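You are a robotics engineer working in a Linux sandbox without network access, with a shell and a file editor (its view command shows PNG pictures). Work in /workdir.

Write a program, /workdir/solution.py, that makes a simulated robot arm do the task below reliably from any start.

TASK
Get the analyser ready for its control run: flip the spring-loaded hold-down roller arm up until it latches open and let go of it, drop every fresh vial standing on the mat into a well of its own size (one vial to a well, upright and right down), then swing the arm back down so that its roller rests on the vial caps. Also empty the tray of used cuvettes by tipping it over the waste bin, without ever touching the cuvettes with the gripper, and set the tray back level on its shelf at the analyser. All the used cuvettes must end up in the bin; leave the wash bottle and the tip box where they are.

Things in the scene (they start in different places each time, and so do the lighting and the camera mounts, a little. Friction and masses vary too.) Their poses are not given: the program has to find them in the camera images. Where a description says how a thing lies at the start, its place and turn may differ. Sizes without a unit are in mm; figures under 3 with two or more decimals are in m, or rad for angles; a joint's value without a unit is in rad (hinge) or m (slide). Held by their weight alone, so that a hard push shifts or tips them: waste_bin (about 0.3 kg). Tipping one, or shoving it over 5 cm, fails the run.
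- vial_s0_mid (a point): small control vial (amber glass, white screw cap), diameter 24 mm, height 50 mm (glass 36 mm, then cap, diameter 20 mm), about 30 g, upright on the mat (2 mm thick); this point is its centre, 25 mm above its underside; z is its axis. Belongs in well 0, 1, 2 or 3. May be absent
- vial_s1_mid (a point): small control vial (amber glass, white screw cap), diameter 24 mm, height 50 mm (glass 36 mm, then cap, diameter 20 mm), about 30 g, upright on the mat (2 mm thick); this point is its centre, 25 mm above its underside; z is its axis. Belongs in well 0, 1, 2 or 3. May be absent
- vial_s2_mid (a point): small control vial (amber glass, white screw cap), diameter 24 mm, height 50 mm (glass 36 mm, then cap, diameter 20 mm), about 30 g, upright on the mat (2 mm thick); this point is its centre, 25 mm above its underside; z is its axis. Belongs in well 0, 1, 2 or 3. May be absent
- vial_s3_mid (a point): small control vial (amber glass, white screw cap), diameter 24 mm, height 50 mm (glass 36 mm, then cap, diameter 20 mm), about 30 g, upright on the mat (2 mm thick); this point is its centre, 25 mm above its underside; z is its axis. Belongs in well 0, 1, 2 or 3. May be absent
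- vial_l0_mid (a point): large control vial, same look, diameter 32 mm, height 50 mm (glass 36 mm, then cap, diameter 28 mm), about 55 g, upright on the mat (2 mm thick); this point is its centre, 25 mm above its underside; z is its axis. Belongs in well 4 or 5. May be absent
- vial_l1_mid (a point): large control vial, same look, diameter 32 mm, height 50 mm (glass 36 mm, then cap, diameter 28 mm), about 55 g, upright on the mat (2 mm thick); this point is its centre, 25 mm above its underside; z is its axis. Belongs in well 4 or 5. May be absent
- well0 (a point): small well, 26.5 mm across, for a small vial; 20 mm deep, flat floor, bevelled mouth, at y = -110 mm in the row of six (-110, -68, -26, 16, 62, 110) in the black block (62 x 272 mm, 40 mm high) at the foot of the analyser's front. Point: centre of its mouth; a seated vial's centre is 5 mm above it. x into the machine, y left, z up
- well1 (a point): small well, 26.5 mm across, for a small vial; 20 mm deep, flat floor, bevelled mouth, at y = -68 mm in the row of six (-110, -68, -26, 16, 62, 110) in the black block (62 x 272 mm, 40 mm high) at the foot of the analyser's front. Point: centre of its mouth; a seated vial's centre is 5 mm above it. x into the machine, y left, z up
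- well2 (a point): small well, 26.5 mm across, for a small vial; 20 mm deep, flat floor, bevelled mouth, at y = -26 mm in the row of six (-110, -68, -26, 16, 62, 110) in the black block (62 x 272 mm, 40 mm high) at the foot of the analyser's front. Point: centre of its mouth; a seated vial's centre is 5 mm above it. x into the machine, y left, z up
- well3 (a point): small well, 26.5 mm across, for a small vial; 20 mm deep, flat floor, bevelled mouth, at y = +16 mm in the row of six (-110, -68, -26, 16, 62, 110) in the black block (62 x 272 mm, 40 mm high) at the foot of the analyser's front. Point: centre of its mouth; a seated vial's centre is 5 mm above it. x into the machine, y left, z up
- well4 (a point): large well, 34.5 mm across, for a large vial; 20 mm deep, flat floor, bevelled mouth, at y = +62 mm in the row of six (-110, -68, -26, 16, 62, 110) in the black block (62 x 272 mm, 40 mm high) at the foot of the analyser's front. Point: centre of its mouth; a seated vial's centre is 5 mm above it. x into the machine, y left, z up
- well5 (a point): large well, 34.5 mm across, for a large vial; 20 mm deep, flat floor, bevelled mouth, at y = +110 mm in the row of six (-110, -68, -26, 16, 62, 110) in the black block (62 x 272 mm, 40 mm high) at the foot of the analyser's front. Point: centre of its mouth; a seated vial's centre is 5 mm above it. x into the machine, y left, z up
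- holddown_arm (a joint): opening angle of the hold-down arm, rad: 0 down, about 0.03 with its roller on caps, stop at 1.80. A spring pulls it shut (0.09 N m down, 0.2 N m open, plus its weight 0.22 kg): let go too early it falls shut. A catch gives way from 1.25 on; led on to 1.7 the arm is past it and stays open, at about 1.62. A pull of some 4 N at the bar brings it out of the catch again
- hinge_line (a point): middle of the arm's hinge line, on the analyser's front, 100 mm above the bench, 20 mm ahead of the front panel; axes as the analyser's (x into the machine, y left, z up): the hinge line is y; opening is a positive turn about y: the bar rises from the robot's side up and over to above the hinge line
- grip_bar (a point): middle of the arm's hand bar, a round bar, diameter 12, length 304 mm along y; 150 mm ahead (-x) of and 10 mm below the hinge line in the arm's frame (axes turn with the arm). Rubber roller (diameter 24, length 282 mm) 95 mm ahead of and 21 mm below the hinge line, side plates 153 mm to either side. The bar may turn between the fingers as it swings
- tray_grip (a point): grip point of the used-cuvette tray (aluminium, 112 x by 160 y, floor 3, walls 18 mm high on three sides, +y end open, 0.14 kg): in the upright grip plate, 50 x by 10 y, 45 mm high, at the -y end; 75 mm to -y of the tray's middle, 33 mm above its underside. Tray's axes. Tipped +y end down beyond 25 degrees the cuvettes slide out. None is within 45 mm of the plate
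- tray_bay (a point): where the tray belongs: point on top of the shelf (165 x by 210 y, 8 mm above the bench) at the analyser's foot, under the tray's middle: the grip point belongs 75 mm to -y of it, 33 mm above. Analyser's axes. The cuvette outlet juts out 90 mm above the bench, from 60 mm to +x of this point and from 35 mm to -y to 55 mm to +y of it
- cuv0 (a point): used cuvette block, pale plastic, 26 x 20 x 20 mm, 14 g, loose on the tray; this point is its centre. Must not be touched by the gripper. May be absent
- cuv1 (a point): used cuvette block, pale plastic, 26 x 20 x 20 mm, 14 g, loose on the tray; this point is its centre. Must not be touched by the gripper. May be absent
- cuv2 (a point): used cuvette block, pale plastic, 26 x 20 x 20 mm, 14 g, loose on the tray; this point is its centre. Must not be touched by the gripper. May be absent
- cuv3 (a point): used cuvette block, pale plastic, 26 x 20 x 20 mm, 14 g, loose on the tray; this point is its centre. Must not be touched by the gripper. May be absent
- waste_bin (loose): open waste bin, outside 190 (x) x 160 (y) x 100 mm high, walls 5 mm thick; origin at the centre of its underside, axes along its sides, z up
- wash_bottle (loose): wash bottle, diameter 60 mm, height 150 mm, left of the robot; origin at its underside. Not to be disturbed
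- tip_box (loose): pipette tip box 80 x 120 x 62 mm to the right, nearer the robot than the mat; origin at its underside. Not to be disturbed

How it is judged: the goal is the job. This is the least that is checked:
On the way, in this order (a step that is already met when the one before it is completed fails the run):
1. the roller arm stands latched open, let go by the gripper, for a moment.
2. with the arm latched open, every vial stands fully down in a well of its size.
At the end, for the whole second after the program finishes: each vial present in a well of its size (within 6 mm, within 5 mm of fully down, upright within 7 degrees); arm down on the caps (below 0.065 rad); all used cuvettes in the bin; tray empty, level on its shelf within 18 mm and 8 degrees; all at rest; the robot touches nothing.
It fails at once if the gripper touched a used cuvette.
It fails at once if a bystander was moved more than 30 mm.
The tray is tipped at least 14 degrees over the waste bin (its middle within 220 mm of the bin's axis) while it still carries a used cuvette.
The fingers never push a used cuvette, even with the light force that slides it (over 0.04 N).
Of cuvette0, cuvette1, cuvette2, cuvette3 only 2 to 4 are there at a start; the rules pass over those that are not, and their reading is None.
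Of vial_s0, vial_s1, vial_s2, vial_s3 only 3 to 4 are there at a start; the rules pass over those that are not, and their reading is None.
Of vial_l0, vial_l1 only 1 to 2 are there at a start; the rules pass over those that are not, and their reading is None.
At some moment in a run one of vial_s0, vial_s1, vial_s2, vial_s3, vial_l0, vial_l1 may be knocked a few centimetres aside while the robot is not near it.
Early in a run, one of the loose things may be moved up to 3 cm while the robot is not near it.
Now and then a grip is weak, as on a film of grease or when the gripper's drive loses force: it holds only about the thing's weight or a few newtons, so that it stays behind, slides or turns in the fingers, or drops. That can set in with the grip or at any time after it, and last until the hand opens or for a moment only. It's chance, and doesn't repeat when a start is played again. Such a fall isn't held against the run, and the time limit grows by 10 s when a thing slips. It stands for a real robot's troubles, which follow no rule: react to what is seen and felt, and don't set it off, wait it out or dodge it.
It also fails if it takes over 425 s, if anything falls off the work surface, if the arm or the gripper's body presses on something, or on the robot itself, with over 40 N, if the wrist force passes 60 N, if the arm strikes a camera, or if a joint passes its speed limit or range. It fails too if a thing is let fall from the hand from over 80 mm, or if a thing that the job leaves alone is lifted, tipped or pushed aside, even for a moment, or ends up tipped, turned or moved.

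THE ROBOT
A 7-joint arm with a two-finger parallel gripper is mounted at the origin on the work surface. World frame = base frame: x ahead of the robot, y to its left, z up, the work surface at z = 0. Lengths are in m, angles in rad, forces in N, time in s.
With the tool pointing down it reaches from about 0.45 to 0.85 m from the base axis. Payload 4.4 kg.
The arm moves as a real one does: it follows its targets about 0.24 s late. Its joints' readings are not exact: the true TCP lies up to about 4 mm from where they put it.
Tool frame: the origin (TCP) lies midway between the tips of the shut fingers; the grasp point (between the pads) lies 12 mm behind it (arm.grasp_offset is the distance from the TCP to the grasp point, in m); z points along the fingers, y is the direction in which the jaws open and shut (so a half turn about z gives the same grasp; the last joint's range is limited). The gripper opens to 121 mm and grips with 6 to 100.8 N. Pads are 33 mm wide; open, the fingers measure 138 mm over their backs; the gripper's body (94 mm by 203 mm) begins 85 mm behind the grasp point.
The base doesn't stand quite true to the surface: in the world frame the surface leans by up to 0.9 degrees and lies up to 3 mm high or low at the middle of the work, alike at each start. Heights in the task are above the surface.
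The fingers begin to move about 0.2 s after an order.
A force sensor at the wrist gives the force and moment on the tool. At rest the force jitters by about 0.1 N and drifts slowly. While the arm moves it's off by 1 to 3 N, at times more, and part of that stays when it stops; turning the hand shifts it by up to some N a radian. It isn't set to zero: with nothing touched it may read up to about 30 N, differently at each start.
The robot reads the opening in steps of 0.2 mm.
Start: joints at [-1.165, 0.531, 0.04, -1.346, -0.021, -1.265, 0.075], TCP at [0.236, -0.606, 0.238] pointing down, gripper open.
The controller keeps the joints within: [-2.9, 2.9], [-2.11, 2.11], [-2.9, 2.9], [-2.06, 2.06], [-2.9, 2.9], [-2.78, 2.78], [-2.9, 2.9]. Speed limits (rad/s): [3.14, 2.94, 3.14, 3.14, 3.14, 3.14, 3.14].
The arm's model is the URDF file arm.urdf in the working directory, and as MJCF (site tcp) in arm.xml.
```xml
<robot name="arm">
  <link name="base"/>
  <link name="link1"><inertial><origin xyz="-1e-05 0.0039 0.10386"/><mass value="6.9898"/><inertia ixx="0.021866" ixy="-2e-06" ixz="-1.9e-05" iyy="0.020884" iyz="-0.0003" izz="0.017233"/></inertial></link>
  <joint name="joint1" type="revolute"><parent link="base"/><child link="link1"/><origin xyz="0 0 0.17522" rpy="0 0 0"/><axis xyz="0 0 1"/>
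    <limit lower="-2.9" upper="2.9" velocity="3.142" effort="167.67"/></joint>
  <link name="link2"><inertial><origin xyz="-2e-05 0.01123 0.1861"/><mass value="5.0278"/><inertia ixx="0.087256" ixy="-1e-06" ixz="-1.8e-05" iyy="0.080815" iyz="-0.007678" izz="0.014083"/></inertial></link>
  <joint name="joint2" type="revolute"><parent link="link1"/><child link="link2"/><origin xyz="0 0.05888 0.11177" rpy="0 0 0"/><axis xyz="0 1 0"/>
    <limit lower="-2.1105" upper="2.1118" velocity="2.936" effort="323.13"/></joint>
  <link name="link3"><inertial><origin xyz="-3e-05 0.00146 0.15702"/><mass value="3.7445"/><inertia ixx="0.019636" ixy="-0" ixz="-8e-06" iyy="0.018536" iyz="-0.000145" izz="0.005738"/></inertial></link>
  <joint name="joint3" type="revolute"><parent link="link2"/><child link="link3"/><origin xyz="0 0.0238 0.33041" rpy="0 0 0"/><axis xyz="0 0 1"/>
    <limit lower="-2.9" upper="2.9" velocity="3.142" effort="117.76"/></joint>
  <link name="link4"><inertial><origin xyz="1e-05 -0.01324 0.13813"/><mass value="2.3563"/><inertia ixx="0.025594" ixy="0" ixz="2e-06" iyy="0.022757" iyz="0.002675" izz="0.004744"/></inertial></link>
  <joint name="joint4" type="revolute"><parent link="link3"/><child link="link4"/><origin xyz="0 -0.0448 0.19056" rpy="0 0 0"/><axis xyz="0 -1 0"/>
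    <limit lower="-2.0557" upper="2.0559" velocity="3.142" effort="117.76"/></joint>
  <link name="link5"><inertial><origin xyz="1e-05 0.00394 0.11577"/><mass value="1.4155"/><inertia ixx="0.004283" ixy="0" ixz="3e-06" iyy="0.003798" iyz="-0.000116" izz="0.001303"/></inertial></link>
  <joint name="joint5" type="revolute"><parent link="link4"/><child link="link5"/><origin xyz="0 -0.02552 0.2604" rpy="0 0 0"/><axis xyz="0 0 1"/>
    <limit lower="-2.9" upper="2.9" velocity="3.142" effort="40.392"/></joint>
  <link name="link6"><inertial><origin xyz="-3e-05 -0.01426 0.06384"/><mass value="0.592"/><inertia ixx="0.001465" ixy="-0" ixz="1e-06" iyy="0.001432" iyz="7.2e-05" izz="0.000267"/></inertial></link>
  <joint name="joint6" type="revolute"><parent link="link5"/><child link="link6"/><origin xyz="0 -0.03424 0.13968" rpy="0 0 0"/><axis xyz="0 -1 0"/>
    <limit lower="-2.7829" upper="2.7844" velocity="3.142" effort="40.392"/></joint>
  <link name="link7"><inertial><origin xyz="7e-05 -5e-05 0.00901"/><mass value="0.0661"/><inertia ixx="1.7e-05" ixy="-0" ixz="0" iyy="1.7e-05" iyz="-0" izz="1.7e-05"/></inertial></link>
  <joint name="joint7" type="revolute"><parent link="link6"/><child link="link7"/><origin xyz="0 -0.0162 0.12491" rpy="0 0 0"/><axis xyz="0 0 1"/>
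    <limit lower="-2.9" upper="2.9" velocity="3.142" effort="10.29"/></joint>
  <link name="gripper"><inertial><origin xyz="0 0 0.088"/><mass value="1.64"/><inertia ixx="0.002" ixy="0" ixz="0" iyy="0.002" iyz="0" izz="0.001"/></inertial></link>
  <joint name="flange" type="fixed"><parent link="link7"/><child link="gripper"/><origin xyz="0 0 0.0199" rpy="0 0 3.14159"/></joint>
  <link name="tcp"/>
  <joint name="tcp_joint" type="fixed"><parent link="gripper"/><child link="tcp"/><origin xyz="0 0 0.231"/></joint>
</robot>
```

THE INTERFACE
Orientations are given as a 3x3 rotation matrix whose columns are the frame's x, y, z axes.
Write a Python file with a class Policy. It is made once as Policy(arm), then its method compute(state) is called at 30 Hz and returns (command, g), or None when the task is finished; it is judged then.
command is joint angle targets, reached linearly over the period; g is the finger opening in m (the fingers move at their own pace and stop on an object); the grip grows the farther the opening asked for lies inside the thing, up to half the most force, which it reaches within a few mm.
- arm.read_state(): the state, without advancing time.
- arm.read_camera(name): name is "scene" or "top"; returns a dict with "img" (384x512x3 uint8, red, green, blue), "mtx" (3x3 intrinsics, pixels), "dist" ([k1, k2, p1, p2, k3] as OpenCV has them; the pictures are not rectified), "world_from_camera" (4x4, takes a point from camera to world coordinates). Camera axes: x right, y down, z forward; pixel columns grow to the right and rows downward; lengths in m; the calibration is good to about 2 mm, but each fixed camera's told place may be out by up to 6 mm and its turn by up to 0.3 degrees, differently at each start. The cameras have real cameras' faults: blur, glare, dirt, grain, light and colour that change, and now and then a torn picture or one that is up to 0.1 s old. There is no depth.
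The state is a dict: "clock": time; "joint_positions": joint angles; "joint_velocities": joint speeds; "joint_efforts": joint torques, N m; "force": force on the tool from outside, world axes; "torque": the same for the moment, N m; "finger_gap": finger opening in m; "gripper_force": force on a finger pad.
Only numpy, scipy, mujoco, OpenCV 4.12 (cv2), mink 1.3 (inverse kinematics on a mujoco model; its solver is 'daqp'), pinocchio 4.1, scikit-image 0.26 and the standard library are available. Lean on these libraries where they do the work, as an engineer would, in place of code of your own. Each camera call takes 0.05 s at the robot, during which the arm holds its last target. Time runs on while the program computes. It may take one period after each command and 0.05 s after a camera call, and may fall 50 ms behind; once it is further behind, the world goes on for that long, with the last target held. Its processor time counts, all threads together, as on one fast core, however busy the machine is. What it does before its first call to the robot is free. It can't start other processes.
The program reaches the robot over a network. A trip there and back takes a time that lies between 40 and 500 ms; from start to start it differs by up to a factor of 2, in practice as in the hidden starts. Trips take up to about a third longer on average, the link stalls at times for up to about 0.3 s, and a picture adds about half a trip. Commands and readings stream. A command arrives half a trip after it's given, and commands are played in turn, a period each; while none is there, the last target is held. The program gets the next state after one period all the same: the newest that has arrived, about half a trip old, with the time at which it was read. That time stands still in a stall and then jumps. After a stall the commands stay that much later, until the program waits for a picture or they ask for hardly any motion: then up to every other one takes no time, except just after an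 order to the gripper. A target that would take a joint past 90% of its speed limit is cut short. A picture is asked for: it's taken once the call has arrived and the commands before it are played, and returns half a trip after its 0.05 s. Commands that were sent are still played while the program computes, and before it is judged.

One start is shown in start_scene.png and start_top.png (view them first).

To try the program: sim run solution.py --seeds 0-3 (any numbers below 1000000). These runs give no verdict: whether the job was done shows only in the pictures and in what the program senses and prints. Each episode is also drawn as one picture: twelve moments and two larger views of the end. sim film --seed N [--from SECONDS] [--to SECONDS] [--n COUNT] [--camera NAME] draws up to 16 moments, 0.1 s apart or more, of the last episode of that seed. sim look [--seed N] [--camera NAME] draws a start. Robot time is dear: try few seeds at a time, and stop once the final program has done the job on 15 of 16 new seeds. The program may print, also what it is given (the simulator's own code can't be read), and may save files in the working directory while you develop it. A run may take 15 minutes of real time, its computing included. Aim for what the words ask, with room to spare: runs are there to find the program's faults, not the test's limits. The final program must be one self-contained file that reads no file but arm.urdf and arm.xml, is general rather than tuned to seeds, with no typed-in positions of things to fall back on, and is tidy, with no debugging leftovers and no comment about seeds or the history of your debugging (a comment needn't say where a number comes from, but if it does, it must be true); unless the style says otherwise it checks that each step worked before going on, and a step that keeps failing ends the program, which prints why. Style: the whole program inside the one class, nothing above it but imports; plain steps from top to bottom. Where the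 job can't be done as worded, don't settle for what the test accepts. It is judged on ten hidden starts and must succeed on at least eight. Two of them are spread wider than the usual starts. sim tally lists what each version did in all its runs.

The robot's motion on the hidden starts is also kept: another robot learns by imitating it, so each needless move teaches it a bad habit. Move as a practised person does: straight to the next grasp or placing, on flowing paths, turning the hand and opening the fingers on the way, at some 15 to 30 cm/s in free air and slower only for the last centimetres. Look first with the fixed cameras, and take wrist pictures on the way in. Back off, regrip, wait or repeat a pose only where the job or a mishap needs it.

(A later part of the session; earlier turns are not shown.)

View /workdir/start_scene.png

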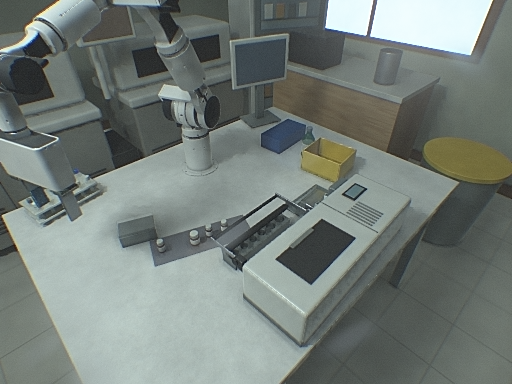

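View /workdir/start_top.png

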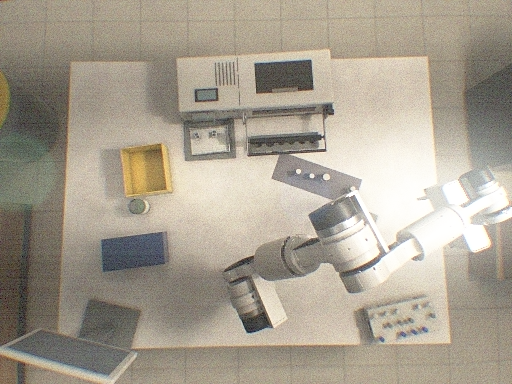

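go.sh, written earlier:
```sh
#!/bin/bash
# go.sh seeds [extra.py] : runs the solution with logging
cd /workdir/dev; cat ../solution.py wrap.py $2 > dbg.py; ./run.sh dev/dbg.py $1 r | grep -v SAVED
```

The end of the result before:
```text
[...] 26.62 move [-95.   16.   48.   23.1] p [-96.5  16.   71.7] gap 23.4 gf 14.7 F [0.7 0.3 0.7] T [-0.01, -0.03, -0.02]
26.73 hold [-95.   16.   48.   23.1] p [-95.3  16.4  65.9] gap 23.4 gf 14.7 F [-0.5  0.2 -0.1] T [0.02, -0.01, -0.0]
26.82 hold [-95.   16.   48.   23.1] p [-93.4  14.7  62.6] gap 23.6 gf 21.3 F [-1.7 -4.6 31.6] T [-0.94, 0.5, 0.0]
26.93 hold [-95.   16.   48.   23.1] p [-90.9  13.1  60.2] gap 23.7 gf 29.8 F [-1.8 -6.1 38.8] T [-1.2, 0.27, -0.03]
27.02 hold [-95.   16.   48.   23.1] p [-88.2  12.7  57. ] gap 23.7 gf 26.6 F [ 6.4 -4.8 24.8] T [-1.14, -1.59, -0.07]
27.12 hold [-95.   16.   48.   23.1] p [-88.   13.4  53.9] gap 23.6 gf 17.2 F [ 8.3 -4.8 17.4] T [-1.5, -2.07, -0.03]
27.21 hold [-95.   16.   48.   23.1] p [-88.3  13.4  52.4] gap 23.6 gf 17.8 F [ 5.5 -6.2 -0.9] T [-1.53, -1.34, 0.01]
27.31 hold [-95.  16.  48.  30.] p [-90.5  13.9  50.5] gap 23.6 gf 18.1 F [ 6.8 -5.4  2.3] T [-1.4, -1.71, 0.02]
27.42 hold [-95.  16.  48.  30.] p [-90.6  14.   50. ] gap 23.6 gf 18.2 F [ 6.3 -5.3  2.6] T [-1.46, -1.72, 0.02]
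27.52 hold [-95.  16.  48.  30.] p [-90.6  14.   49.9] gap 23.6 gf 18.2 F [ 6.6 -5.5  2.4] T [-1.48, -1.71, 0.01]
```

```bash
cd /workdir/dev; python - <<'E'
s=open('../solution.py').read()
a=s.index("        for reach in (0.005, 0.07):"); b=s.index("        self.vials += [")
s=s[:a]+'''        pairs = [(np.linalg.norm(cap["place"] - vial["place"]), i, j) for i, cap in enumerate(caps) for j, vial in enumerate(self.vials)]
        for distance, i, j in sorted(pairs):
            cap, vial = caps[i], self.vials[j]
            if vial["fresh"] or cap.get("taken"):
                continue
            reliable = cap["sure"] and cap["size"] == vial["size"]
            if distance < 0.008:
                vial["fresh"] = cap["taken"] = True
                if reliable and (distance > 0.003 or view["name"] == "top"):
                    vial["place"] = cap["place"]
            elif distance < 0.07 and reliable and self.visible(view, np.array([[*vial["place"], 0.052]]))[0]:
                vial["fresh"] = cap["taken"] = True
                vial["place"] = cap["place"]
'''+s[b:]
s=s.replace('''        if not (yield from self.grip(vial["size"])):''','''        unloaded = self.state["force"]
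        if not (yield from self.grip(vial["size"])):''').replace('''        unloaded = self.state["force"]

        well =''','''        in_hand = (vial["place"] - self.hand_frame(self.state["joint_positions"])[0][:2]) @ self.turned(grasp[3])[:2, 0]

        well =''').replace("self.pose([self.ROW_X, well, self.BLOCK_TOP","self.pose([self.ROW_X - in_hand, well, self.BLOCK_TOP")
s=s.replace("squeeze=0.0009","squeeze=0.001")
s=s.replace('''        self.hand = np.r_[self.hand[:6], width - squeeze]
''','''        yield from self.hold(0.07)
        self.hand = np.r_[self.hand[:6], width - squeeze]
''').replace('''        self.hand = np.r_[self.hand[:6], gap]
        yield from self.hold(seconds)''','''        yield from self.hold(0.1)
        self.hand = np.r_[self.hand[:6], gap]
        yield from self.hold(seconds)''')
open('../solution.py','w').write(s)
E
cat > probe.py <<'E'
Wrap=Policy
class Policy(Wrap):
    def job(s):
        s.look_at_the_bench(); yield from s.open_arm(); yield from s.load_vials()
    def sight_hand(s,v,*a,**k):
        super().sight_hand(v,*a,**k); s.picture('top')
    def vial_grasp(s,v):
        g=super().vial_grasp(v); return g
    def order(s,pose):
        o=s.offset; s.offset=o+[0,.002,0]; c=super().order(pose); s.offset=o; return c
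    def release(s,gap):
        if gap<.04 and abs(s.hand[0]+.095)<.006 and len(s.free_wells) in (6,4):
            s.say('inserted F',s.state['force']-s.f0)
            h=s.hand.copy(); h[6]-=.003; yield from s.move((h,.1)); out=[]
            for d in ([0,.005],[0,-.005],[.006,0],[-.006,0]):
                yield from s.move((h+np.r_[d,np.zeros(5)],.03)); yield from s.hold(.8)
                out.append((s.hand_frame(s.state['joint_positions'])[0]-h[:3])*1e3); s.say('  probe',out[-1],s.state['force']-s.f0)
                if d[1]<0: h[1]+=(out[0][1]+out[1][1])/2e3+.002; y=(out[0][1]+out[1][1])/2
            s.say('TRUTH well y %.0f: hand-frame centre dx %.1f dy %.1f; offset'%(h[1]*1e3,(out[2][0]+out[3][0])/2,y),s.offset*1e3)
            h[0]+=(out[2][0]+out[3][0])/2e3; yield from s.move((h,.03))
        yield from super().release(gap)
E
./go.sh 0-3 probe.py; for i in 0 1 2 3; do mv ../data/r$i.pkl ../data/p$i.pkl; done
```

```text
seed 0: ran (83.49 s, 0.81 s of it while the program computed)
  peaks (forces smoothed over 0.04 s; joint_speed as a share of its limit): {'wrist_N': 14.99, 'joint_speed': 0.44}
  printed:
    0.9 top s(-200,-71) s(-198,35) L(-190,-237) s(-189,-127) L(-185,-18) s(-179,-182)
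    4.9 grip True gap 11.4 f 6.1 yaw -1.57
    5.4 sight [0.65 0.   0.  ] [0.81 4.12 4.12] 0.43
    8.1 release F [ -1.16   0.89 -13.26] defl [-59.72  -1.8   -9.3 ] gap 11.5 f 26.1
    9.2 angle 1.64
    9.8 top s(-200,-71) s(-198,35)? L(-190,-238) s(-189,-127) L(-185,-18) s(-180,-182)
    9.8 scene s(-200,-71) s(-198,35) L(-190,-238) s(-189,-127) L(-185,-18) s(-180,-182) s(-179,50)
    13.9 grip False gap 22.9 f 0.0 yaw 0.70
    The fingers did not find the vial.
    13.9 release F [0. 0. 0.] defl [ 0.01 -2.    0.1 ] gap 22.9 f 0.0
    18.2 top s(-200,-70) s(-198,35) L(-190,-238) s(-189,-127) L(-185,-18) s(-180,-182)
    21.1 grip True gap 23.6 f 11.4 yaw 0.00
    21.6 sight [0.65 0.   0.  ] [1.07 4.18 4.18] 0.48
    24.7 inserted F [ 0.28  0.51 -3.49]
    26.4   probe [-0.2  -1.01 -0.14] [-0.31 -8.79 -2.75]
    27.8   probe [ 0.07 -4.09 -0.22] [ 0.05  7.78 -1.75]
    29.2   probe [ 1.88 -2.42 -0.97] [-8.4   1.75 -1.55]
    30.8   probe [-2.13 -1.91  0.87] [ 8.04 -0.92 -5.49]
    30.8 TRUTH well y 15: hand-frame centre dx -0.1 dy -2.6; offset [0.65 0.   0.  ]
    31.4 release F [ 8.17 -0.77 -5.51] defl [-1.98 -1.9   0.89] gap 22.8 f 50.4
    32.4 sight [0.65 0.   0.  ] [1.28 4.24 4.24] 0.15
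    32.9 scene s(-200,-70) L(-190,-238) s(-189,-127) L(-185,-18)? s(-180,-182)
    35.7 grip True gap 23.6 f 11.9 yaw 0.00
    38.2 release F [ 0.29 -0.32 -3.51] defl [-0.04 -2.01  1.13] gap 23.4 f 17.7
    39.1 sight [0.65 0.   0.  ] [1.46 4.3  4.3 ] 0.38
    39.6 scene L(-190,-238) s(-189,-127) L(-185,-18)? s(-180,-182)
    42.4 grip True gap 23.4 f 16.3 yaw 0.00
    44.9 inserted F [ 0.14 -0.28 -3.63]
    46.6   probe [-0.13 -1.11 -0.09] [  0.21 -10.09  -5.67]
    48.1   probe [ 0.02 -4.18 -0.33] [ 0.25  6.33 -1.97]
    49.5   probe [ 1.98 -2.53 -0.85] [-8.58  1.46 -1.23]
    51.1   probe [-1.92 -2.25  0.95] [ 8.41 -0.47 -5.59]
    51.1 TRUTH well y -69: hand-frame centre dx 0.0 dy -2.6; offset [0.65 0.   0.  ]
    51.6 release F [ 8.36 -0.38 -5.75] defl [-1.93 -2.22  0.95] gap 22.9 f 50.4
    52.6 sight [0.65 0.   0.  ] [1.62 4.35 4.35] 0.45
    53.2 scene L(-190,-238) L(-185,-18)? s(-180,-182)
    55.9 grip True gap 23.6 f 10.2 yaw 0.00
    58.4 release F [ 0.03  0.28 -2.62] defl [-0.06 -2.05  1.1 ] gap 23.4 f 18.2
    59.4 sight [0.65 0.   0.  ] [1.76 4.41 4.41] 0.5
    59.9 scene L(-190,-238) L(-185,-18)?
    62.7 grip True gap 31.7 f 8.3 yaw 0.00
    66.2 release F [ 0.02 -0.28 -2.97] defl [ 0.05 -2.02  1.27] gap 31.4 f 19.5
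    67.2 sight [0.65 0.   0.  ] [1.89 4.46 4.46] 0.26
    67.7 scene L(-185,-18) L(-184,74) s(-180,50)
    71.0 grip False gap 31.0 f 0.0 yaw -1.40
    The fingers did not find the vial.
    71.0 release F [0. 0. 0.] defl [-0.07 -1.98 -0.12] gap 31.0 f 0.0
    74.8 top L(-185,-18)
    77.9 grip True gap 31.7 f 4.1 yaw 0.00
    80.6 release F [ 0.24 -0.1  -2.47] defl [-0.06 -2.08  1.1 ] gap 31.4 f 18.7
    81.5 sight [0.65 0.   0.  ] [2.02 4.52 4.52] 0.03
    82.0 scene 
seed 1: ran (55.47 s, 0.54 s of it while the program computed)
  peaks (forces smoothed over 0.04 s; joint_speed as a share of its limit): {'wrist_N': 55.77, 'joint_speed': 0.62}
  printed:
    0.8 top s(-269,-168) s(-266,-215) L(-266,-111) s(-263,3)
    4.8 grip True gap 11.2 f 6.0 yaw -1.57
    5.2 sight [-2.28  0.    0.  ] [0.81 4.12 4.12] 0.45
    7.8 release F [-12.38  -3.13  -8.06] defl [-55.94  -2.07  -8.13] gap 11.5 f 25.8
    8.8 angle 1.62
    9.3 top s(-269,-168) s(-265,-216) L(-266,-112) s(-263,3)
    9.3 scene s(-269,-168) s(-265,-216) L(-266,-112) s(-263,3)
    12.7 grip True gap 23.6 f 13.1 yaw 0.00
    13.2 sight [-2.28  0.    0.  ] [1.07 4.18 4.18] 0.36
    16.3 inserted F [ 4.3  -7.67 -4.01]
    17.9   probe [ 2.26 -5.8   1.39] [  5.6  -17.11  -4.03]
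    19.4   probe [ 1.44 -7.2   0.36] [ 5.02 -1.48 -4.56]
    20.8   probe [ 4.27 -2.03 -0.47] [-4.24 -3.64 -7.11]
    22.4   probe [ 0.54 -2.46  1.61] [11.18 -3.62 -8.31]
    22.4 TRUTH well y 12: hand-frame centre dx 2.4 dy -6.5; offset [-2.28  0.    0.  ]
    23.0 release F [ 9.5  -3.41 -8.96] defl [-1.77 -2.51  1.67] gap 22.9 f 50.3
    23.9 sight [-2.28  0.    0.  ] [1.28 4.24 4.24] 0.03
    24.3 scene s(-269,-168) s(-265,-216) L(-266,-112)
    27.3 grip True gap 31.6 f 11.1 yaw 0.00
    31.4 release F [ 8.09 -5.82 -0.34] defl [ 4.62 -6.46  2.06] gap 31.6 f 21.7
    32.2 sight [-2.28  0.    0.  ] [1.46 4.3  4.3 ] 0.48
    32.7 scene s(-269,-168) s(-265,-216)
    36.0 grip True gap 23.6 f 10.2 yaw 0.00
    38.9 inserted F [ 5.78 -6.65 -0.78]
    40.5   probe [-0.07 -3.99  0.41] [  2.16 -16.63  -2.06]
    42.0   probe [ 0.02 -6.42 -0.14] [-0.23  0.05 -2.97]
    43.4   probe [ 2.2  -2.82 -0.6 ] [-8.77 -0.59 -0.19]
    45.0   probe [-2.2  -2.52  0.87] [ 7.82 -0.73 -4.93]
    45.0 TRUTH well y -29: hand-frame centre dx -0.0 dy -5.2; offset [-2.28  0.    0.  ]
    45.5 release F [ 7.89 -0.87 -4.68] defl [-2.22 -2.48  0.87] gap 23.4 f 49.7
    46.4 sight [-2.28  0.    0.  ] [1.62 4.35 4.35] 0.42
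    46.8 scene s(-265,-216)
    49.8 grip True gap 23.6 f 10.3 yaw 0.00
    52.7 release F [ 6.11 -5.46 -0.54] defl [ 2.87 -6.42  2.46] gap 23.4 f 20.2
    53.5 sight [-2.28  0.    0.  ] [1.76 4.41 4.41] 0.41
    54.0 scene 
seed 2: ran (51.04 s, 0.62 s of it while the program computed)
  peaks (forces smoothed over 0.04 s; joint_speed as a share of its limit): {'wrist_N': 21.57, 'joint_speed': 0.35}
  printed:
    0.7 top s(-225,-99) s(-216,-45) s(-214,9) L(-198,123)
    4.6 grip True gap 11.2 f 6.1 yaw -1.57
    5.0 sight [-0.41  2.88 -1.2 ] [0.78 1.09 0.85] 0.89
    7.5 release F [-5.81  2.52 -6.5 ] defl [-52.76  -0.52  -9.02] gap 11.4 f 20.7
    8.6 angle 1.62
    9.0 top s(-224,-99) s(-216,-45) s(-214,9)? L(-198,123)?
    9.0 scene s(-224,-99) s(-216,-45) s(-214,9) L(-198,123)
    12.4 grip True gap 31.6 f 12.9 yaw 0.00
    12.8 sight [-0.67  2.36 -0.93] [0.98 0.99 0.88] 1.0
    15.5 inserted F [ 0.03 -0.78 -5.56]
    17.2   probe [ 0.32 -1.39  0.19] [  0.73 -12.03  -6.89]
    18.7   probe [ 0.31 -4.34 -0.24] [ 1.63  5.9  -4.95]
    20.1   probe [ 2.69 -2.5  -0.84] [-7.14  0.82 -4.04]
    21.7   probe [-1.55 -2.08  1.12] [ 8.55 -1.46 -6.89]
    21.7 TRUTH well y 109: hand-frame centre dx 0.6 dy -2.9; offset [-0.67  2.36 -0.93]
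    22.2 release F [ 7.72 -1.36 -7.28] defl [-2.1  -2.06  1.15] gap 30.8 f 50.4
    23.1 sight [-0.61  2.28 -0.83] [1.05 1.02 0.95] 0.79
    23.5 scene s(-224,-99) s(-216,-45) s(-214,9)
    26.2 grip True gap 23.6 f 12.5 yaw 0.00
    28.7 release F [ 2.48 -4.83 -2.76] defl [ 0.52 -2.57  1.29] gap 23.4 f 17.3
    29.5 sight [-0.3   2.45 -0.72] [1.13 0.95 1.05] 0.76
    30.0 scene s(-224,-99) s(-216,-45)
    32.7 grip True gap 23.7 f 6.6 yaw 0.00
    35.1 inserted F [ 0.38 -0.24 -2.61]
    36.8   probe [ 0.09 -1.53  0.02] [  0.98 -11.06  -3.07]
    38.3   probe [ 0.11 -4.62 -0.29] [ 1.52  6.14 -1.74]
    39.7   probe [ 2.42 -2.52 -0.76] [-7.65  1.57 -0.77]
    41.3   probe [-1.74 -2.24  1.06] [ 8.92  0.52 -3.98]
    41.3 TRUTH well y -27: hand-frame centre dx 0.3 dy -3.1; offset [-0.3   2.45 -0.72]
    41.9 release F [ 7.13  1.03 -4.2 ] defl [-1.99 -2.27  1.09] gap 22.8 f 50.4
    42.7 sight [ 0.15  2.12 -0.73] [1.2  0.91 1.13] 0.74
    43.1 scene s(-224,-99)
    45.9 grip True gap 23.4 f 15.6 yaw 0.00
    48.3 release F [ 0.84 -1.42 -4.08] defl [ 0.14 -2.3   1.31] gap 23.4 f 17.4
    49.2 sight [ 0.63  2.17 -0.7 ] [1.27 0.86 1.2 ] 0.7
    49.5 scene 
seed 3: ran (73.27 s, 1.07 s of it while the program computed)
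  peaks (forces smoothed over 0.04 s; joint_speed as a share of its limit): {'wrist_N': 29.35, 'joint_speed': 0.48}
  printed:
    0.7 top s(-220,-154) s(-203,-103) L(-202,-43) s(-203,62) s(-194,6) L(-190,117)
    4.7 grip True gap 11.2 f 6.8 yaw -1.57
    5.2 sight [-1.7   1.53 -0.24] [0.77 1.24 0.87] 1.0
    7.7 release F [ -9.11   0.32 -11.5 ] defl [-59.61  -2.03  -9.24] gap 11.5 f 27.0
    8.8 angle 1.62
    9.3 top s(-220,-154) s(-203,-103) L(-202,-43) s(-203,62)? s(-194,6) L(-190,117)?
    9.3 scene s(-220,-154) s(-203,-103) L(-202,-43) s(-203,62) s(-194,6) L(-190,117)
    12.7 grip True gap 31.6 f 10.0 yaw 0.00
    13.2 sight [-1.81  1.27 -0.53] [0.99 1.14 0.94] 0.79
    16.1 inserted F [-0.04 -0.53 -5.22]
    17.8   probe [ 0.27 -1.21  0.09] [  1.55 -12.02  -5.6 ]
    19.3   probe [ 0.34 -4.18 -0.17] [ 1.02  6.45 -4.12]
    20.7   probe [ 2.6  -2.47 -0.8 ] [-7.21  0.16 -3.39]
    22.3   probe [-1.55 -2.08  1.04] [ 8.75 -0.77 -6.47]
    22.3 TRUTH well y 109: hand-frame centre dx 0.5 dy -2.7; offset [-1.81  1.27 -0.53]
    22.8 release F [ 8.82 -0.64 -6.6 ] defl [-2.04 -2.09  1.07] gap 31.0 f 50.4
    23.8 sight [-1.95  1.38  0.07] [1.07 1.17 0.99] 0.89
    24.1 scene s(-220,-154)? s(-203,-103) L(-202,-43)? s(-203,62)? s(-194,6)?
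    27.2 grip True gap 23.7 f 7.2 yaw 0.00
    29.8 release F [ 5.22 -1.44 -1.03] defl [ 1.51 -2.73  1.33] gap 23.4 f 18.7
    30.6 sight [-1.82  1.29  0.25] [1.13 1.13 1.06] 0.92
    31.1 scene s(-220,-154) L(-202,-43)? s(-203,62)? s(-194,6)?
    33.9 grip True gap 23.7 f 7.4 yaw 0.00
    36.6 inserted F [ 1.28 -0.86 -1.82]
    38.2   probe [-0.71  0.11  0.  ] [-0.1  -8.67 -0.28]
    39.8   probe [ 0.04 -5.33 -0.2 ] [-0.2   5.9  -0.94]
    41.2   probe [ 5.88 -2.28  0.05] [-0.5  -0.58 -2.05]
    42.7   probe [-4.32 -2.15  0.42] [ 5.57  0.52 -1.41]
    42.7 TRUTH well y -27: hand-frame centre dx 0.8 dy -2.6; offset [-1.82  1.29  0.25]
    43.3 release F [ 4.5   0.56 -2.38] defl [-5.07 -2.19  0.44] gap 22.8 f 50.4
    44.2 sight [-1.47  1.01  0.4 ] [1.19 1.12 1.13] 0.87
    44.6 scene L(-202,-43)? s(-203,62)? s(-194,6)?
    46.3 scene L(-202,-43) s(-203,62) s(-194,6) s(-227,49) s(-225,96)
    48.5 grip True gap 23.6 f 11.7 yaw 0.52
    51.2 release F [ 3.99 -4.58 -1.97] defl [ 1.98 -3.57  1.79] gap 23.4 f 20.3
    52.0 sight [-1.14  0.79  0.55] [1.25 1.05 1.21] 0.66
    52.4 scene L(-202,-43)? s(-194,6)? s(-227,49)? s(-225,96)?
    54.4 scene L(-202,-43) s(-194,6) s(-227,49)? s(-225,96)?
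    A vial is not where it was.
    57.3 top L(-225,6) s(-188,28)
    60.2 grip True gap 23.4 f 16.9 yaw 0.00
    62.9 release F [ 0.47 -6.15 -4.61] defl [ 0.38 -4.26  1.76] gap 23.6 f 23.2
    63.7 sight [-0.76  0.53  0.7 ] [1.31 1.   1.27] 0.63
    64.1 scene L(-225,6)?
    66.0 scene L(-225,6)
    67.9 grip True gap 31.7 f 8.0 yaw 0.00
    70.5 release F [ 7.43 -2.95 -1.03] defl [ 4.28 -3.65  2.16] gap 31.4 f 21.1
    71.3 sight [-0.98  0.6   0.73] [1.27 1.15 1.13] 0.89
    71.8 scene 
seed 0 drawn, picture: /workdir/pics/film_25_0.png
seed 1 drawn, picture: /workdir/pics/film_25_1.png
seed 2 drawn, picture: /workdir/pics/film_25_2.png
seed 3 drawn, picture: /workdir/pics/film_25_3.png
4 run
```

```bash
cd /workdir/dev; cat >> off.py <<'E'
def replay(P,name):
    L,pics=loadlog(name); a=Arm(); p=P(a); V=[]
    def view(f):
        a.f={f['cam']:f}; a.st=f['st']; p.arm_angle=f['arm_angle']; w=p.picture(f['cam']); w['rec']=f; return w
    p.find_analyser([view(pics[0]),view(pics[1])])
    return p,[view(f) for f in pics],L
E
cat > t5.py <<'E'
from off import *
from fit import grid
P=policy(); rows=[]
for s in range(4):
    p,V,L=replay(P,'p%d'%s); p.offset=np.array([(.65,2.6,0),(-2.3,5.7,0),(-.4,5.3,-1),(-1.7,3.9,0)][s])*1e-3; ims=[]
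    S=[w for w in V if w['name']=='scene']; 
    idx=[i for i in range(2,len(V)-1) if V[i]['name']=='scene' and V[i+1]['name']=='top']; idx=[idx[0],idx[2],idx[3]]
    for k in (0,1):
      for i in idx:
        w=V[i+k]; t,R=p.hand_frame(w['joints']); xr,yr=(-.05,.05),(-.125,.125)
        A,B=np.meshgrid(np.arange(xr[1],xr[0],-.0005),np.arange(yr[1],yr[0],-.0005),indexing='ij')
        im=p.sample(w['img'],p.project(w,np.stack([A,B,A*0-.231],-1)@R.T+t)); im*=125/im.mean()
        for c in ((26.3,95.9),): cv2.rectangle(im,(int(250-2*c[1]),int(100-2*c[0])),(int(250+2*c[1]),int(100+2*c[0])),(255,0,0))
        ims.append(im)
    rows+=[np.hstack(ims[:3]),np.hstack(ims[3:])]
save('m',np.vstack(rows))
E
python t5.py
```

View /workdir/pics/m.png

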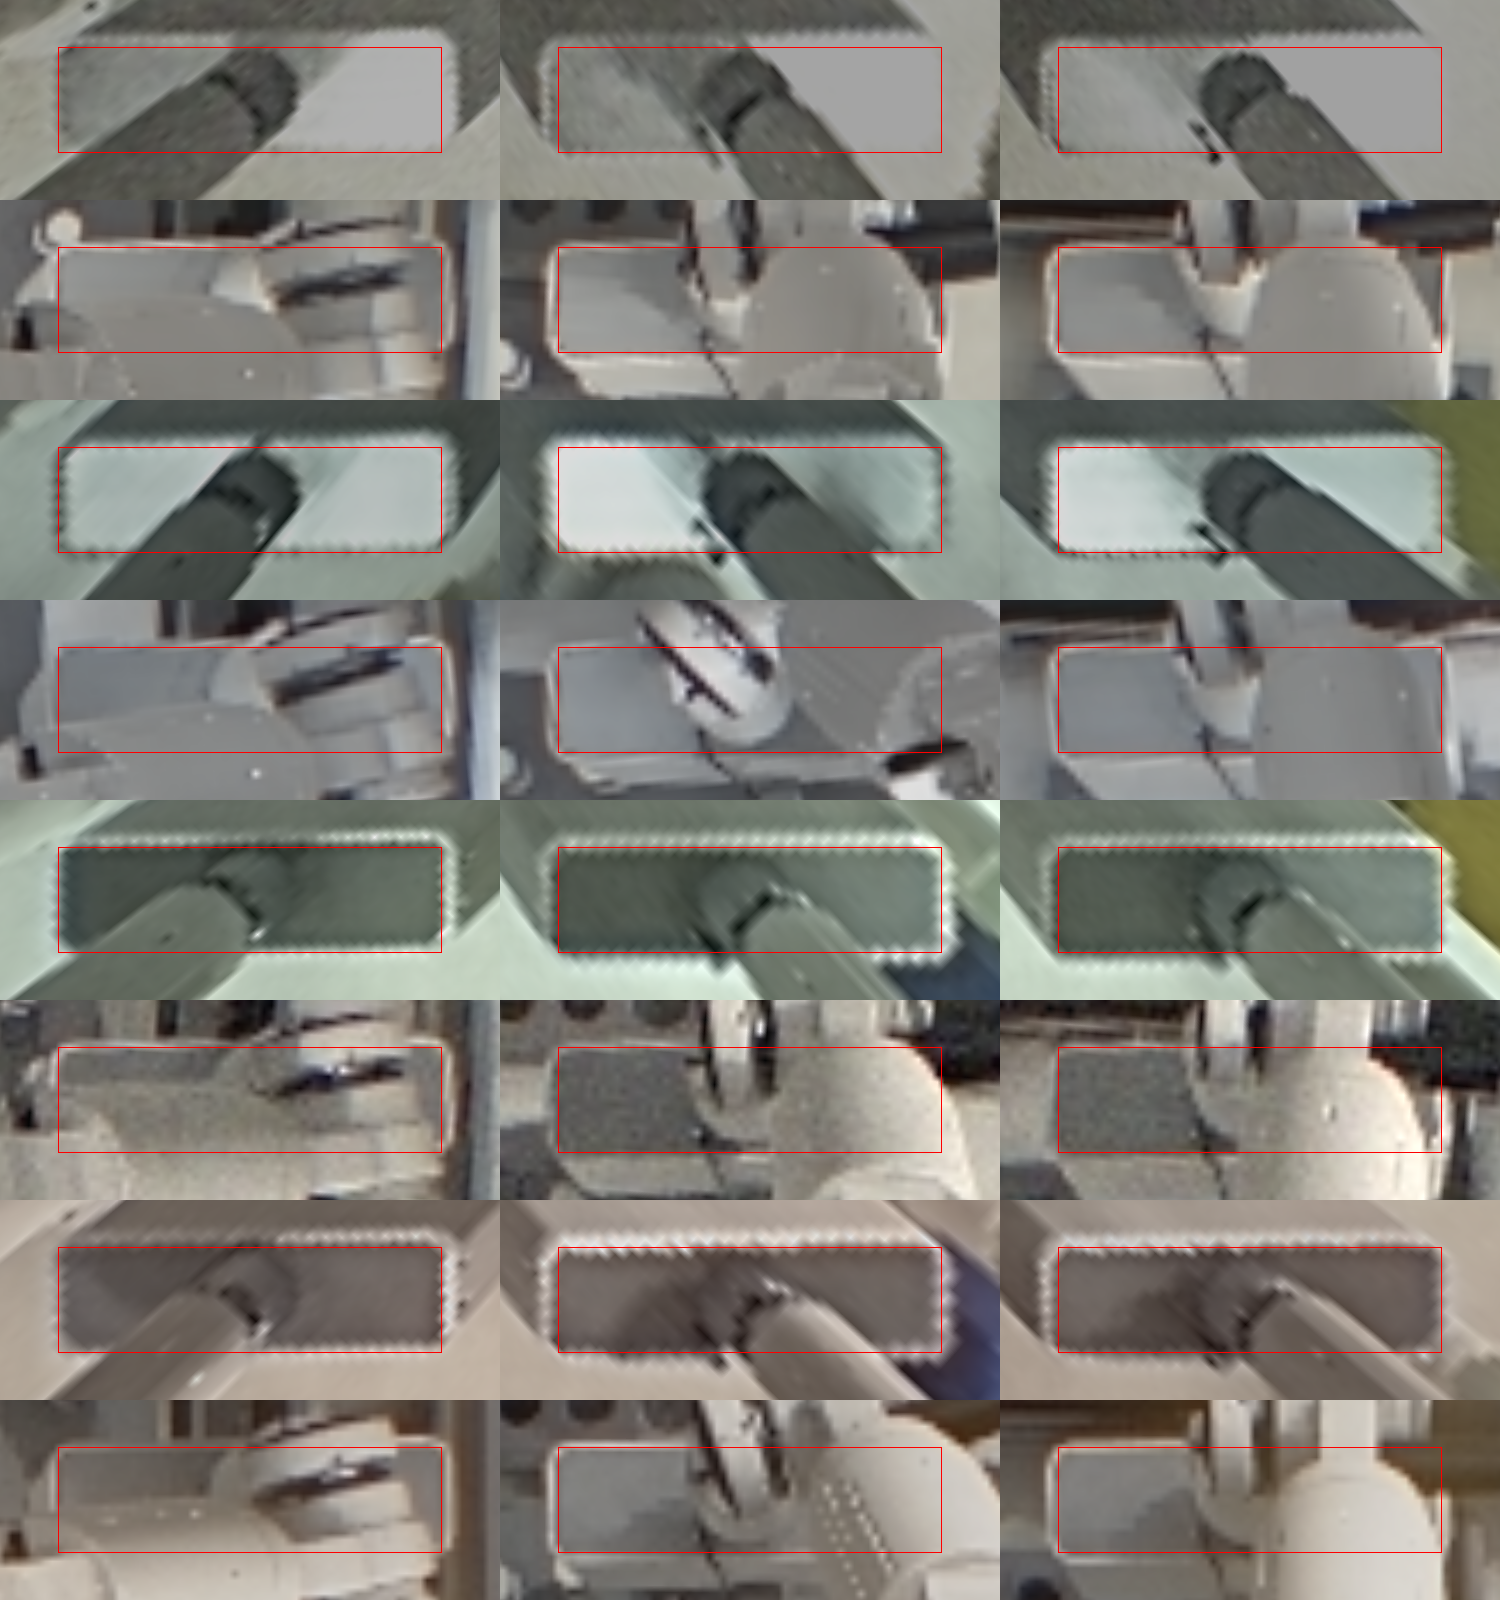

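```bash
cd /workdir/dev; cat > t6.py <<'E'
from u import *
np.set_printoptions(linewidth=220,suppress=True,precision=2)
for n in ('p1','p0','r2'):
  try: L,_=loadlog(n)
  except: continue
  c=0
  for i in range(6,len(L)):
    if 'load_a_vial/grip' in L[i]['tag'] and L[i]['gripper_force']>3 and L[i-1]['gripper_force']<=3 and c<3:
        c+=1; print(n)
        for l in L[i-6:i+2]: print('   %.2f gap %.1f gf %.3f'%(l['clock'],l['finger_gap']*1e3,l['gripper_force']),l['force']-L[i-6]['force'],l['torque']-L[i-6]['torque'])
E
python t6.py
cat > t5.py <<'E'
from off import *
from fit import grid
P=policy(); rows=[]
for s in range(4):
    p,V,L=replay(P,'p%d'%s); p.offset=np.array([(.65,2.6,0),(-2.3,5.7,0),(-.4,5.3,-1),(-1.7,3.9,0)][s])*1e-3; ims=[]
    idx=[i for i in range(2,len(V)-1) if V[i]['name']=='scene' and V[i+1]['name']=='top']
    for i in idx[:1]+idx[2:4]:
        w=V[i]; t,R=p.hand_frame(w['joints']); u=p.project(w,t+[0,0,.15]).round().astype(int)
        im=cv2.resize(w['img'][u[1]-45:u[1]+40,u[0]-50:u[0]+50],None,fx=5,fy=5,interpolation=cv2.INTER_CUBIC); ims.append(im*125/im.mean())
    rows+=[np.hstack(ims)]
save('m',np.vstack(rows))
E
python t5.py
```

View /workdir/pics/m.png

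```text
p0
   42.12 gap 35.0 gf 0.000 [0. 0. 0.] [0. 0. 0.]
   42.19 gap 29.4 gf 0.000 [ 0.15  0.14 -0.07] [ 0.   -0.03  0.01]
   42.23 gap 26.2 gf 0.001 [ 0.27  0.22 -0.08] [ 0.   -0.02  0.02]
   42.23 gap 26.2 gf 0.001 [ 0.27  0.22 -0.08] [ 0.   -0.02  0.02]
   42.23 gap 26.2 gf 0.001 [ 0.27  0.22 -0.08] [ 0.   -0.02  0.02]
   42.26 gap 24.6 gf 0.057 [0.   0.11 0.17] [-0.02  0.   -0.  ]
   42.29 gap 23.9 gf 3.843 [-0.08 -0.07  1.57] [-0.05  0.01  0.01]
   42.35 gap 23.4 gf 16.301 [-0.13  0.41  3.45] [ 0.12  0.02 -0.  ]
```

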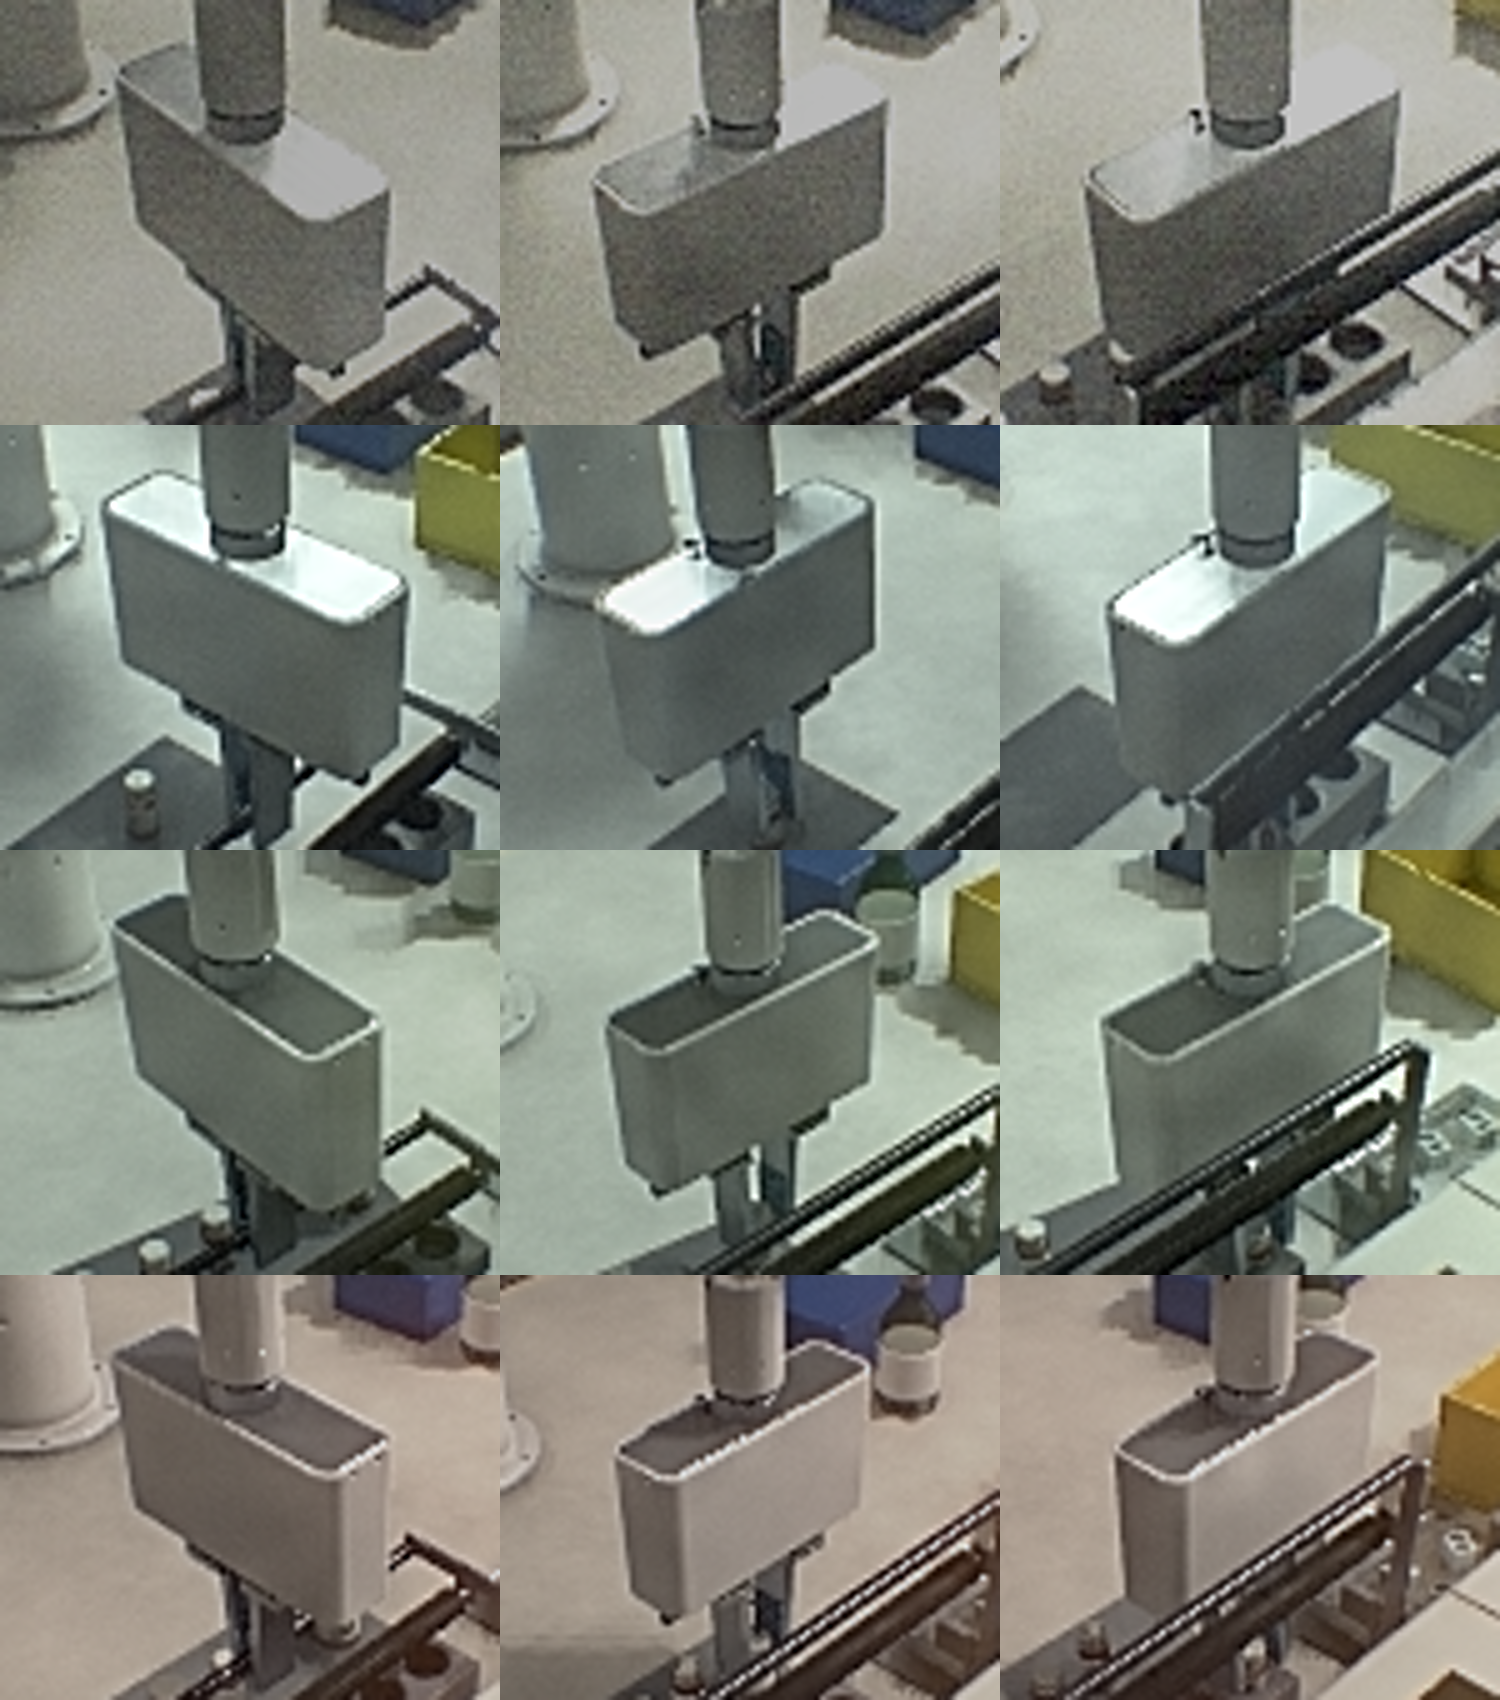

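```bash
cd /workdir/dev; sed -i "s/'load_a_vial\/grip' in L\[i\]\['tag'\]/'load_a_vial' in L[i]['tag']/; s/L\[i-6:i+2\]/L[i-6:i+1]/" t6.py; python t6.py
```

```text
p1
   12.53 gap 35.0 gf 0.000 [0. 0. 0.] [0. 0. 0.]
   12.57 gap 33.9 gf 0.000 [0.24 0.09 0.17] [ 0.   -0.01 -0.  ]
   12.57 gap 33.1 gf 0.000 [0.2  0.17 0.22] [ 0.   -0.01 -0.  ]
   12.61 gap 29.4 gf 0.053 [0.08 0.08 0.28] [-0.04  0.    0.01]
   12.64 gap 26.2 gf 0.051 [ 0.08 -0.01  0.31] [-0.03 -0.01  0.01]
   12.70 gap 23.9 gf 0.568 [0.04 0.11 0.8 ] [-0.03 -0.02 -0.  ]
   13.61 gap 23.4 gf 17.409 [0.25 0.9  7.52] [ 0.18 -0.    0.  ]
p1
   27.10 gap 43.0 gf 0.000 [0. 0. 0.] [0. 0. 0.]
   27.13 gap 42.4 gf 0.000 [ 0.2  -0.    0.18] [-0.01 -0.    0.  ]
   27.17 gap 39.4 gf 0.029 [ 0.27 -0.46  0.39] [-0.06  0.01 -0.01]
   27.19 gap 36.3 gf 0.128 [ 0.23 -0.01  0.26] [-0.06 -0.01  0.02]
   27.23 gap 33.7 gf 0.127 [ 0.17 -0.26  0.3 ] [-0.07  0.01  0.  ]
   27.27 gap 32.2 gf 0.133 [ 0.06 -0.2   0.38] [-0.06 -0.01  0.01]
   27.30 gap 31.6 gf 11.081 [0.15 0.17 3.21] [0.01 0.01 0.01]
p1
   35.78 gap 35.0 gf 0.000 [0. 0. 0.] [0. 0. 0.]
   35.82 gap 33.9 gf 0.000 [-0.04  0.15 -0.2 ] [-0.01 -0.01 -0.  ]
   35.85 gap 30.5 gf 0.057 [ 0.02  0.36 -0.2 ] [-0.02  0.   -0.01]
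   35.88 gap 26.8 gf 0.049 [ 0.11  0.36 -0.12] [-0.05  0.01  0.  ]
   35.92 gap 24.9 gf 0.053 [-0.15  0.25  0.05] [-0.04  0.   -0.01]
   35.95 gap 23.9 gf 0.711 [-0.23  0.22  0.46] [-0.04  0.01 -0.  ]
   35.98 gap 23.6 gf 10.195 [-0.01  0.33  2.49] [-0.05  0.03  0.  ]
p0
   20.89 gap 35.0 gf 0.000 [0. 0. 0.] [0. 0. 0.]
   20.93 gap 33.9 gf 0.000 [-0.35  0.28 -0.2 ] [0.   0.02 0.01]
   20.96 gap 30.5 gf 0.000 [-0.04  0.35  0.1 ] [ 0.01 -0.01  0.01]
   20.98 gap 28.3 gf 0.000 [ 0.04  0.26 -0.14] [ 0.02  0.01 -0.  ]
   21.00 gap 26.2 gf 0.000 [-0.38  0.32  0.16] [0.03 0.01 0.01]
   21.03 gap 24.6 gf 0.000 [-0.2   0.53  0.14] [ 0.02 -0.01 -0.01]
   22.15 gap 23.4 gf 17.236 [-1.2   0.43  7.42] [-0.05  0.22 -0.  ]
p0
   35.54 gap 29.4 gf 0.000 [0. 0. 0.] [0. 0. 0.]
   35.58 gap 26.2 gf 0.211 [-0.03 -0.13  0.16] [-0.08  0.01  0.01]
   35.61 gap 24.6 gf 0.066 [-0.11 -0.    0.01] [-0.01  0.01  0.01]
   35.62 gap 24.2 gf 0.054 [ 0.12 -0.04  0.34] [-0.02  0.    0.  ]
   35.62 gap 24.2 gf 0.054 [ 0.12 -0.04  0.34] [-0.02  0.    0.  ]
   35.63 gap 23.9 gf 0.670 [-0.05  0.04  0.28] [-0.03  0.02 -0.01]
   35.67 gap 23.6 gf 11.889 [-0.26  0.39  3.44] [0.08 0.05 0.02]
p0
   42.12 gap 35.0 gf 0.000 [0. 0. 0.] [0. 0. 0.]
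   42.19 gap 29.4 gf 0.000 [ 0.15  0.14 -0.07] [ 0.   -0.03  0.01]
   42.23 gap 26.2 gf 0.001 [ 0.27  0.22 -0.08] [ 0.   -0.02  0.02]
   42.23 gap 26.2 gf 0.001 [ 0.27  0.22 -0.08] [ 0.   -0.02  0.02]
   42.23 gap 26.2 gf 0.001 [ 0.27  0.22 -0.08] [ 0.   -0.02  0.02]
   42.26 gap 24.6 gf 0.057 [0.   0.11 0.17] [-0.02  0.   -0.  ]
   42.29 gap 23.9 gf 3.843 [-0.08 -0.07  1.57] [-0.05  0.01  0.01]
```

```bash
cd /workdir/dev; cat > t7.py <<'E'
from off import *
from scipy.optimize import least_squares
P=policy(); truth=np.array([(.65,2.6,0),(-2.3,5.7,0),(-.4,5.3,0),(-1.7,3.9,0)])*1e-3; D=[]
for s in range(4):
    p,V,L=replay(P,'p%d'%s); idx=[i for i in range(2,len(V)-1) if V[i]['name']=='scene' and V[i+1]['name']=='top']
    D+=[(s,p,V[i]) for i in idx[:1]+idx[2:4]]
def model(p,w,g):
    t,R=p.hand_frame(w['joints']); a,b,r,zt=g[:4]; eye=(w['place']-t)@R; sx,sy=np.sign(eye[:2]); parts=[]
    for c in (np.array([sx*(a-r),-sy*(b-r)]),np.array([-sx*(a-r),sy*(b-r)])):
        d=eye[:2]-c; n=np.array([-d[1],d[0]])/np.linalg.norm(d); k=np.sign(n@c); q=c+k*r*n
        parts.append(p.line((*q,-.135),(*q,-.22),10,k))
    parts.append(p.line((sx*a,-.085,zt),(sx*a,.085,zt),14,sx)); parts.append(p.line((-.018,sy*b,zt),(.018,sy*b,zt),4,-sy))
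    M=np.vstack(parts); return M[:,:3]@R.T+t,M[:,3:6]@R.T,M[:,6]
x=np.r_[.031,.101,.012,-.229,np.zeros(2),np.zeros(4)]
off=lambda x,s:truth[s]+[x[4],x[5],x[6+s]]
for reach in (3,2,1.5):
    E=[]
    for s,p,w in D:
        a,b,k=model(p,w,x); a=a+off(x,s); e=p.find_edges(w,a,b,k,reach); E.append((e[0],e[1],e[2]*p.visible(w,a,with_gripper=False)))
    def res(x): return [((p.project(w,model(p,w,x)[0]+off(x,s))-e[0])*e[1]).sum(1)*e[2]/.3 for (s,p,w),e in zip(D,E)]
    o=least_squares(lambda x:np.concatenate(res(x)+[x[4:5]/.0001,(x[6:]+.001)/.002]),x,loss='cauchy',x_scale=.001); x=o.x; print(x*1e3)
for (s,p,w),e,r in zip(D,E,res(x)):
    print(s,[(int((e[2][a:b]>.5).sum()),round(float(np.median(r[a:b][e[2][a:b]>.5]*.3)),2)) for a,b in ((0,10),(10,20),(20,34),(34,38))])
E
python t7.py 2>&1 | grep -v -i -e warn -e ret
```

```text
[  31.41  101.76    7.83 -229.81    0.01   -1.65   -0.74    2.69   -1.77   -1.39]
[  31.91  102.26    7.55 -230.33    0.02   -1.67   -0.68    2.6    -1.82   -1.44]
[  31.82  102.15    7.01 -230.2     0.02   -1.63   -0.68    2.64   -1.81   -1.44]
0 [(8, -0.57), (9, 0.42), (12, -0.18), (4, -0.03)]
0 [(9, -0.03), (9, 0.34), (14, 0.08), (4, -0.08)]
0 [(9, -0.18), (10, 0.27), (14, -0.29), (4, -0.23)]
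1 [(7, -0.68), (8, -0.12), (13, -0.11), (4, 0.81)]
1 [(10, -0.42), (0, nan), (13, 0.37), (4, 0.26)]
1 [(9, -0.45), (7, -0.4), (12, -0.07), (4, 0.65)]
2 [(9, -0.35), (10, 0.38), (12, -0.02), (4, -0.19)]
2 [(10, -0.01), (10, 0.14), (14, 0.06), (3, -0.3)]
2 [(7, 0.98), (9, 0.01), (13, -0.04), (4, -0.06)]
3 [(7, -0.44), (6, -0.13), (13, -0.05), (4, -0.39)]
3 [(4, 0.85), (10, 0.29), (14, 0.12), (4, -0.05)]
3 [(2, -0.45), (10, 0.12), (13, 0.1), (4, 0.13)]
```

```bash
cd /workdir/dev; cat > t8.py <<'E'
from off import *
P=policy()
for n in ('p1','p3','r2'):
    L,_=loadlog(n); q=np.array([l['q'] for l in L]); print(n,q.min(0),q.max(0),abs(np.diff(q,axis=0)).max(0)*30)
L,_=loadlog('p1')
for l in L[::6]:
    if 10<l['clock']<16: print('%.1f'%l['clock'],l['q'],l['hand'][:3]*1e3,l['p']*1e3)
for s in range(16):
    p,v=start(P,s); p.find_analyser(v); C=[c for w in v for c in p.find_caps(w) if c['sure']]
    W=np.array([p.origin+p.axes@[*c['place'],0] for c in C]); i=np.hypot(*W.T[:2]).argmin(); print(s,'%.3f'%np.hypot(*W[i,:2]),W[i,:2],'bar %.3f'%np.hypot(*(p.origin+p.axes@[-.15,0,0])[:2]),end='; ')
E
python t8.py
```

```text
p1 [-1.16  0.32 -0.4  -2.06 -0.11 -1.37 -0.77] [-0.01  0.66  0.23 -1.18  0.41 -0.57  1.34] [1.55 0.6  2.06 0.92 1.66 0.66 2.2 ]
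p3 [-1.16  0.28 -0.53 -2.06 -0.02 -1.32 -1.04] [ 0.41  0.64  0.04 -1.29  0.45 -0.55  1.39] [2.06 0.53 2.13 0.78 1.44 0.67 1.98]
Traceback (most recent call last):
  File "/workdir/dev/t8.py", line 4, in <module>
    L,_=loadlog(n); q=np.array([l['q'] for l in L]); print(n,q.min(0),q.max(0),abs(np.diff(q,axis=0)).max(0)*30)
        ~~~~~~~^^^
  File "/workdir/dev/u.py", line 23, in loadlog
    with open('/workdir/data/%s.pkl'%n,'rb') as f:
         ~~~~^^^^^^^^^^^^^^^^^^^^^^^^^^^^^^^
FileNotFoundError: [Errno 2] No such file or directory: '/workdir/data/r2.pkl'
```

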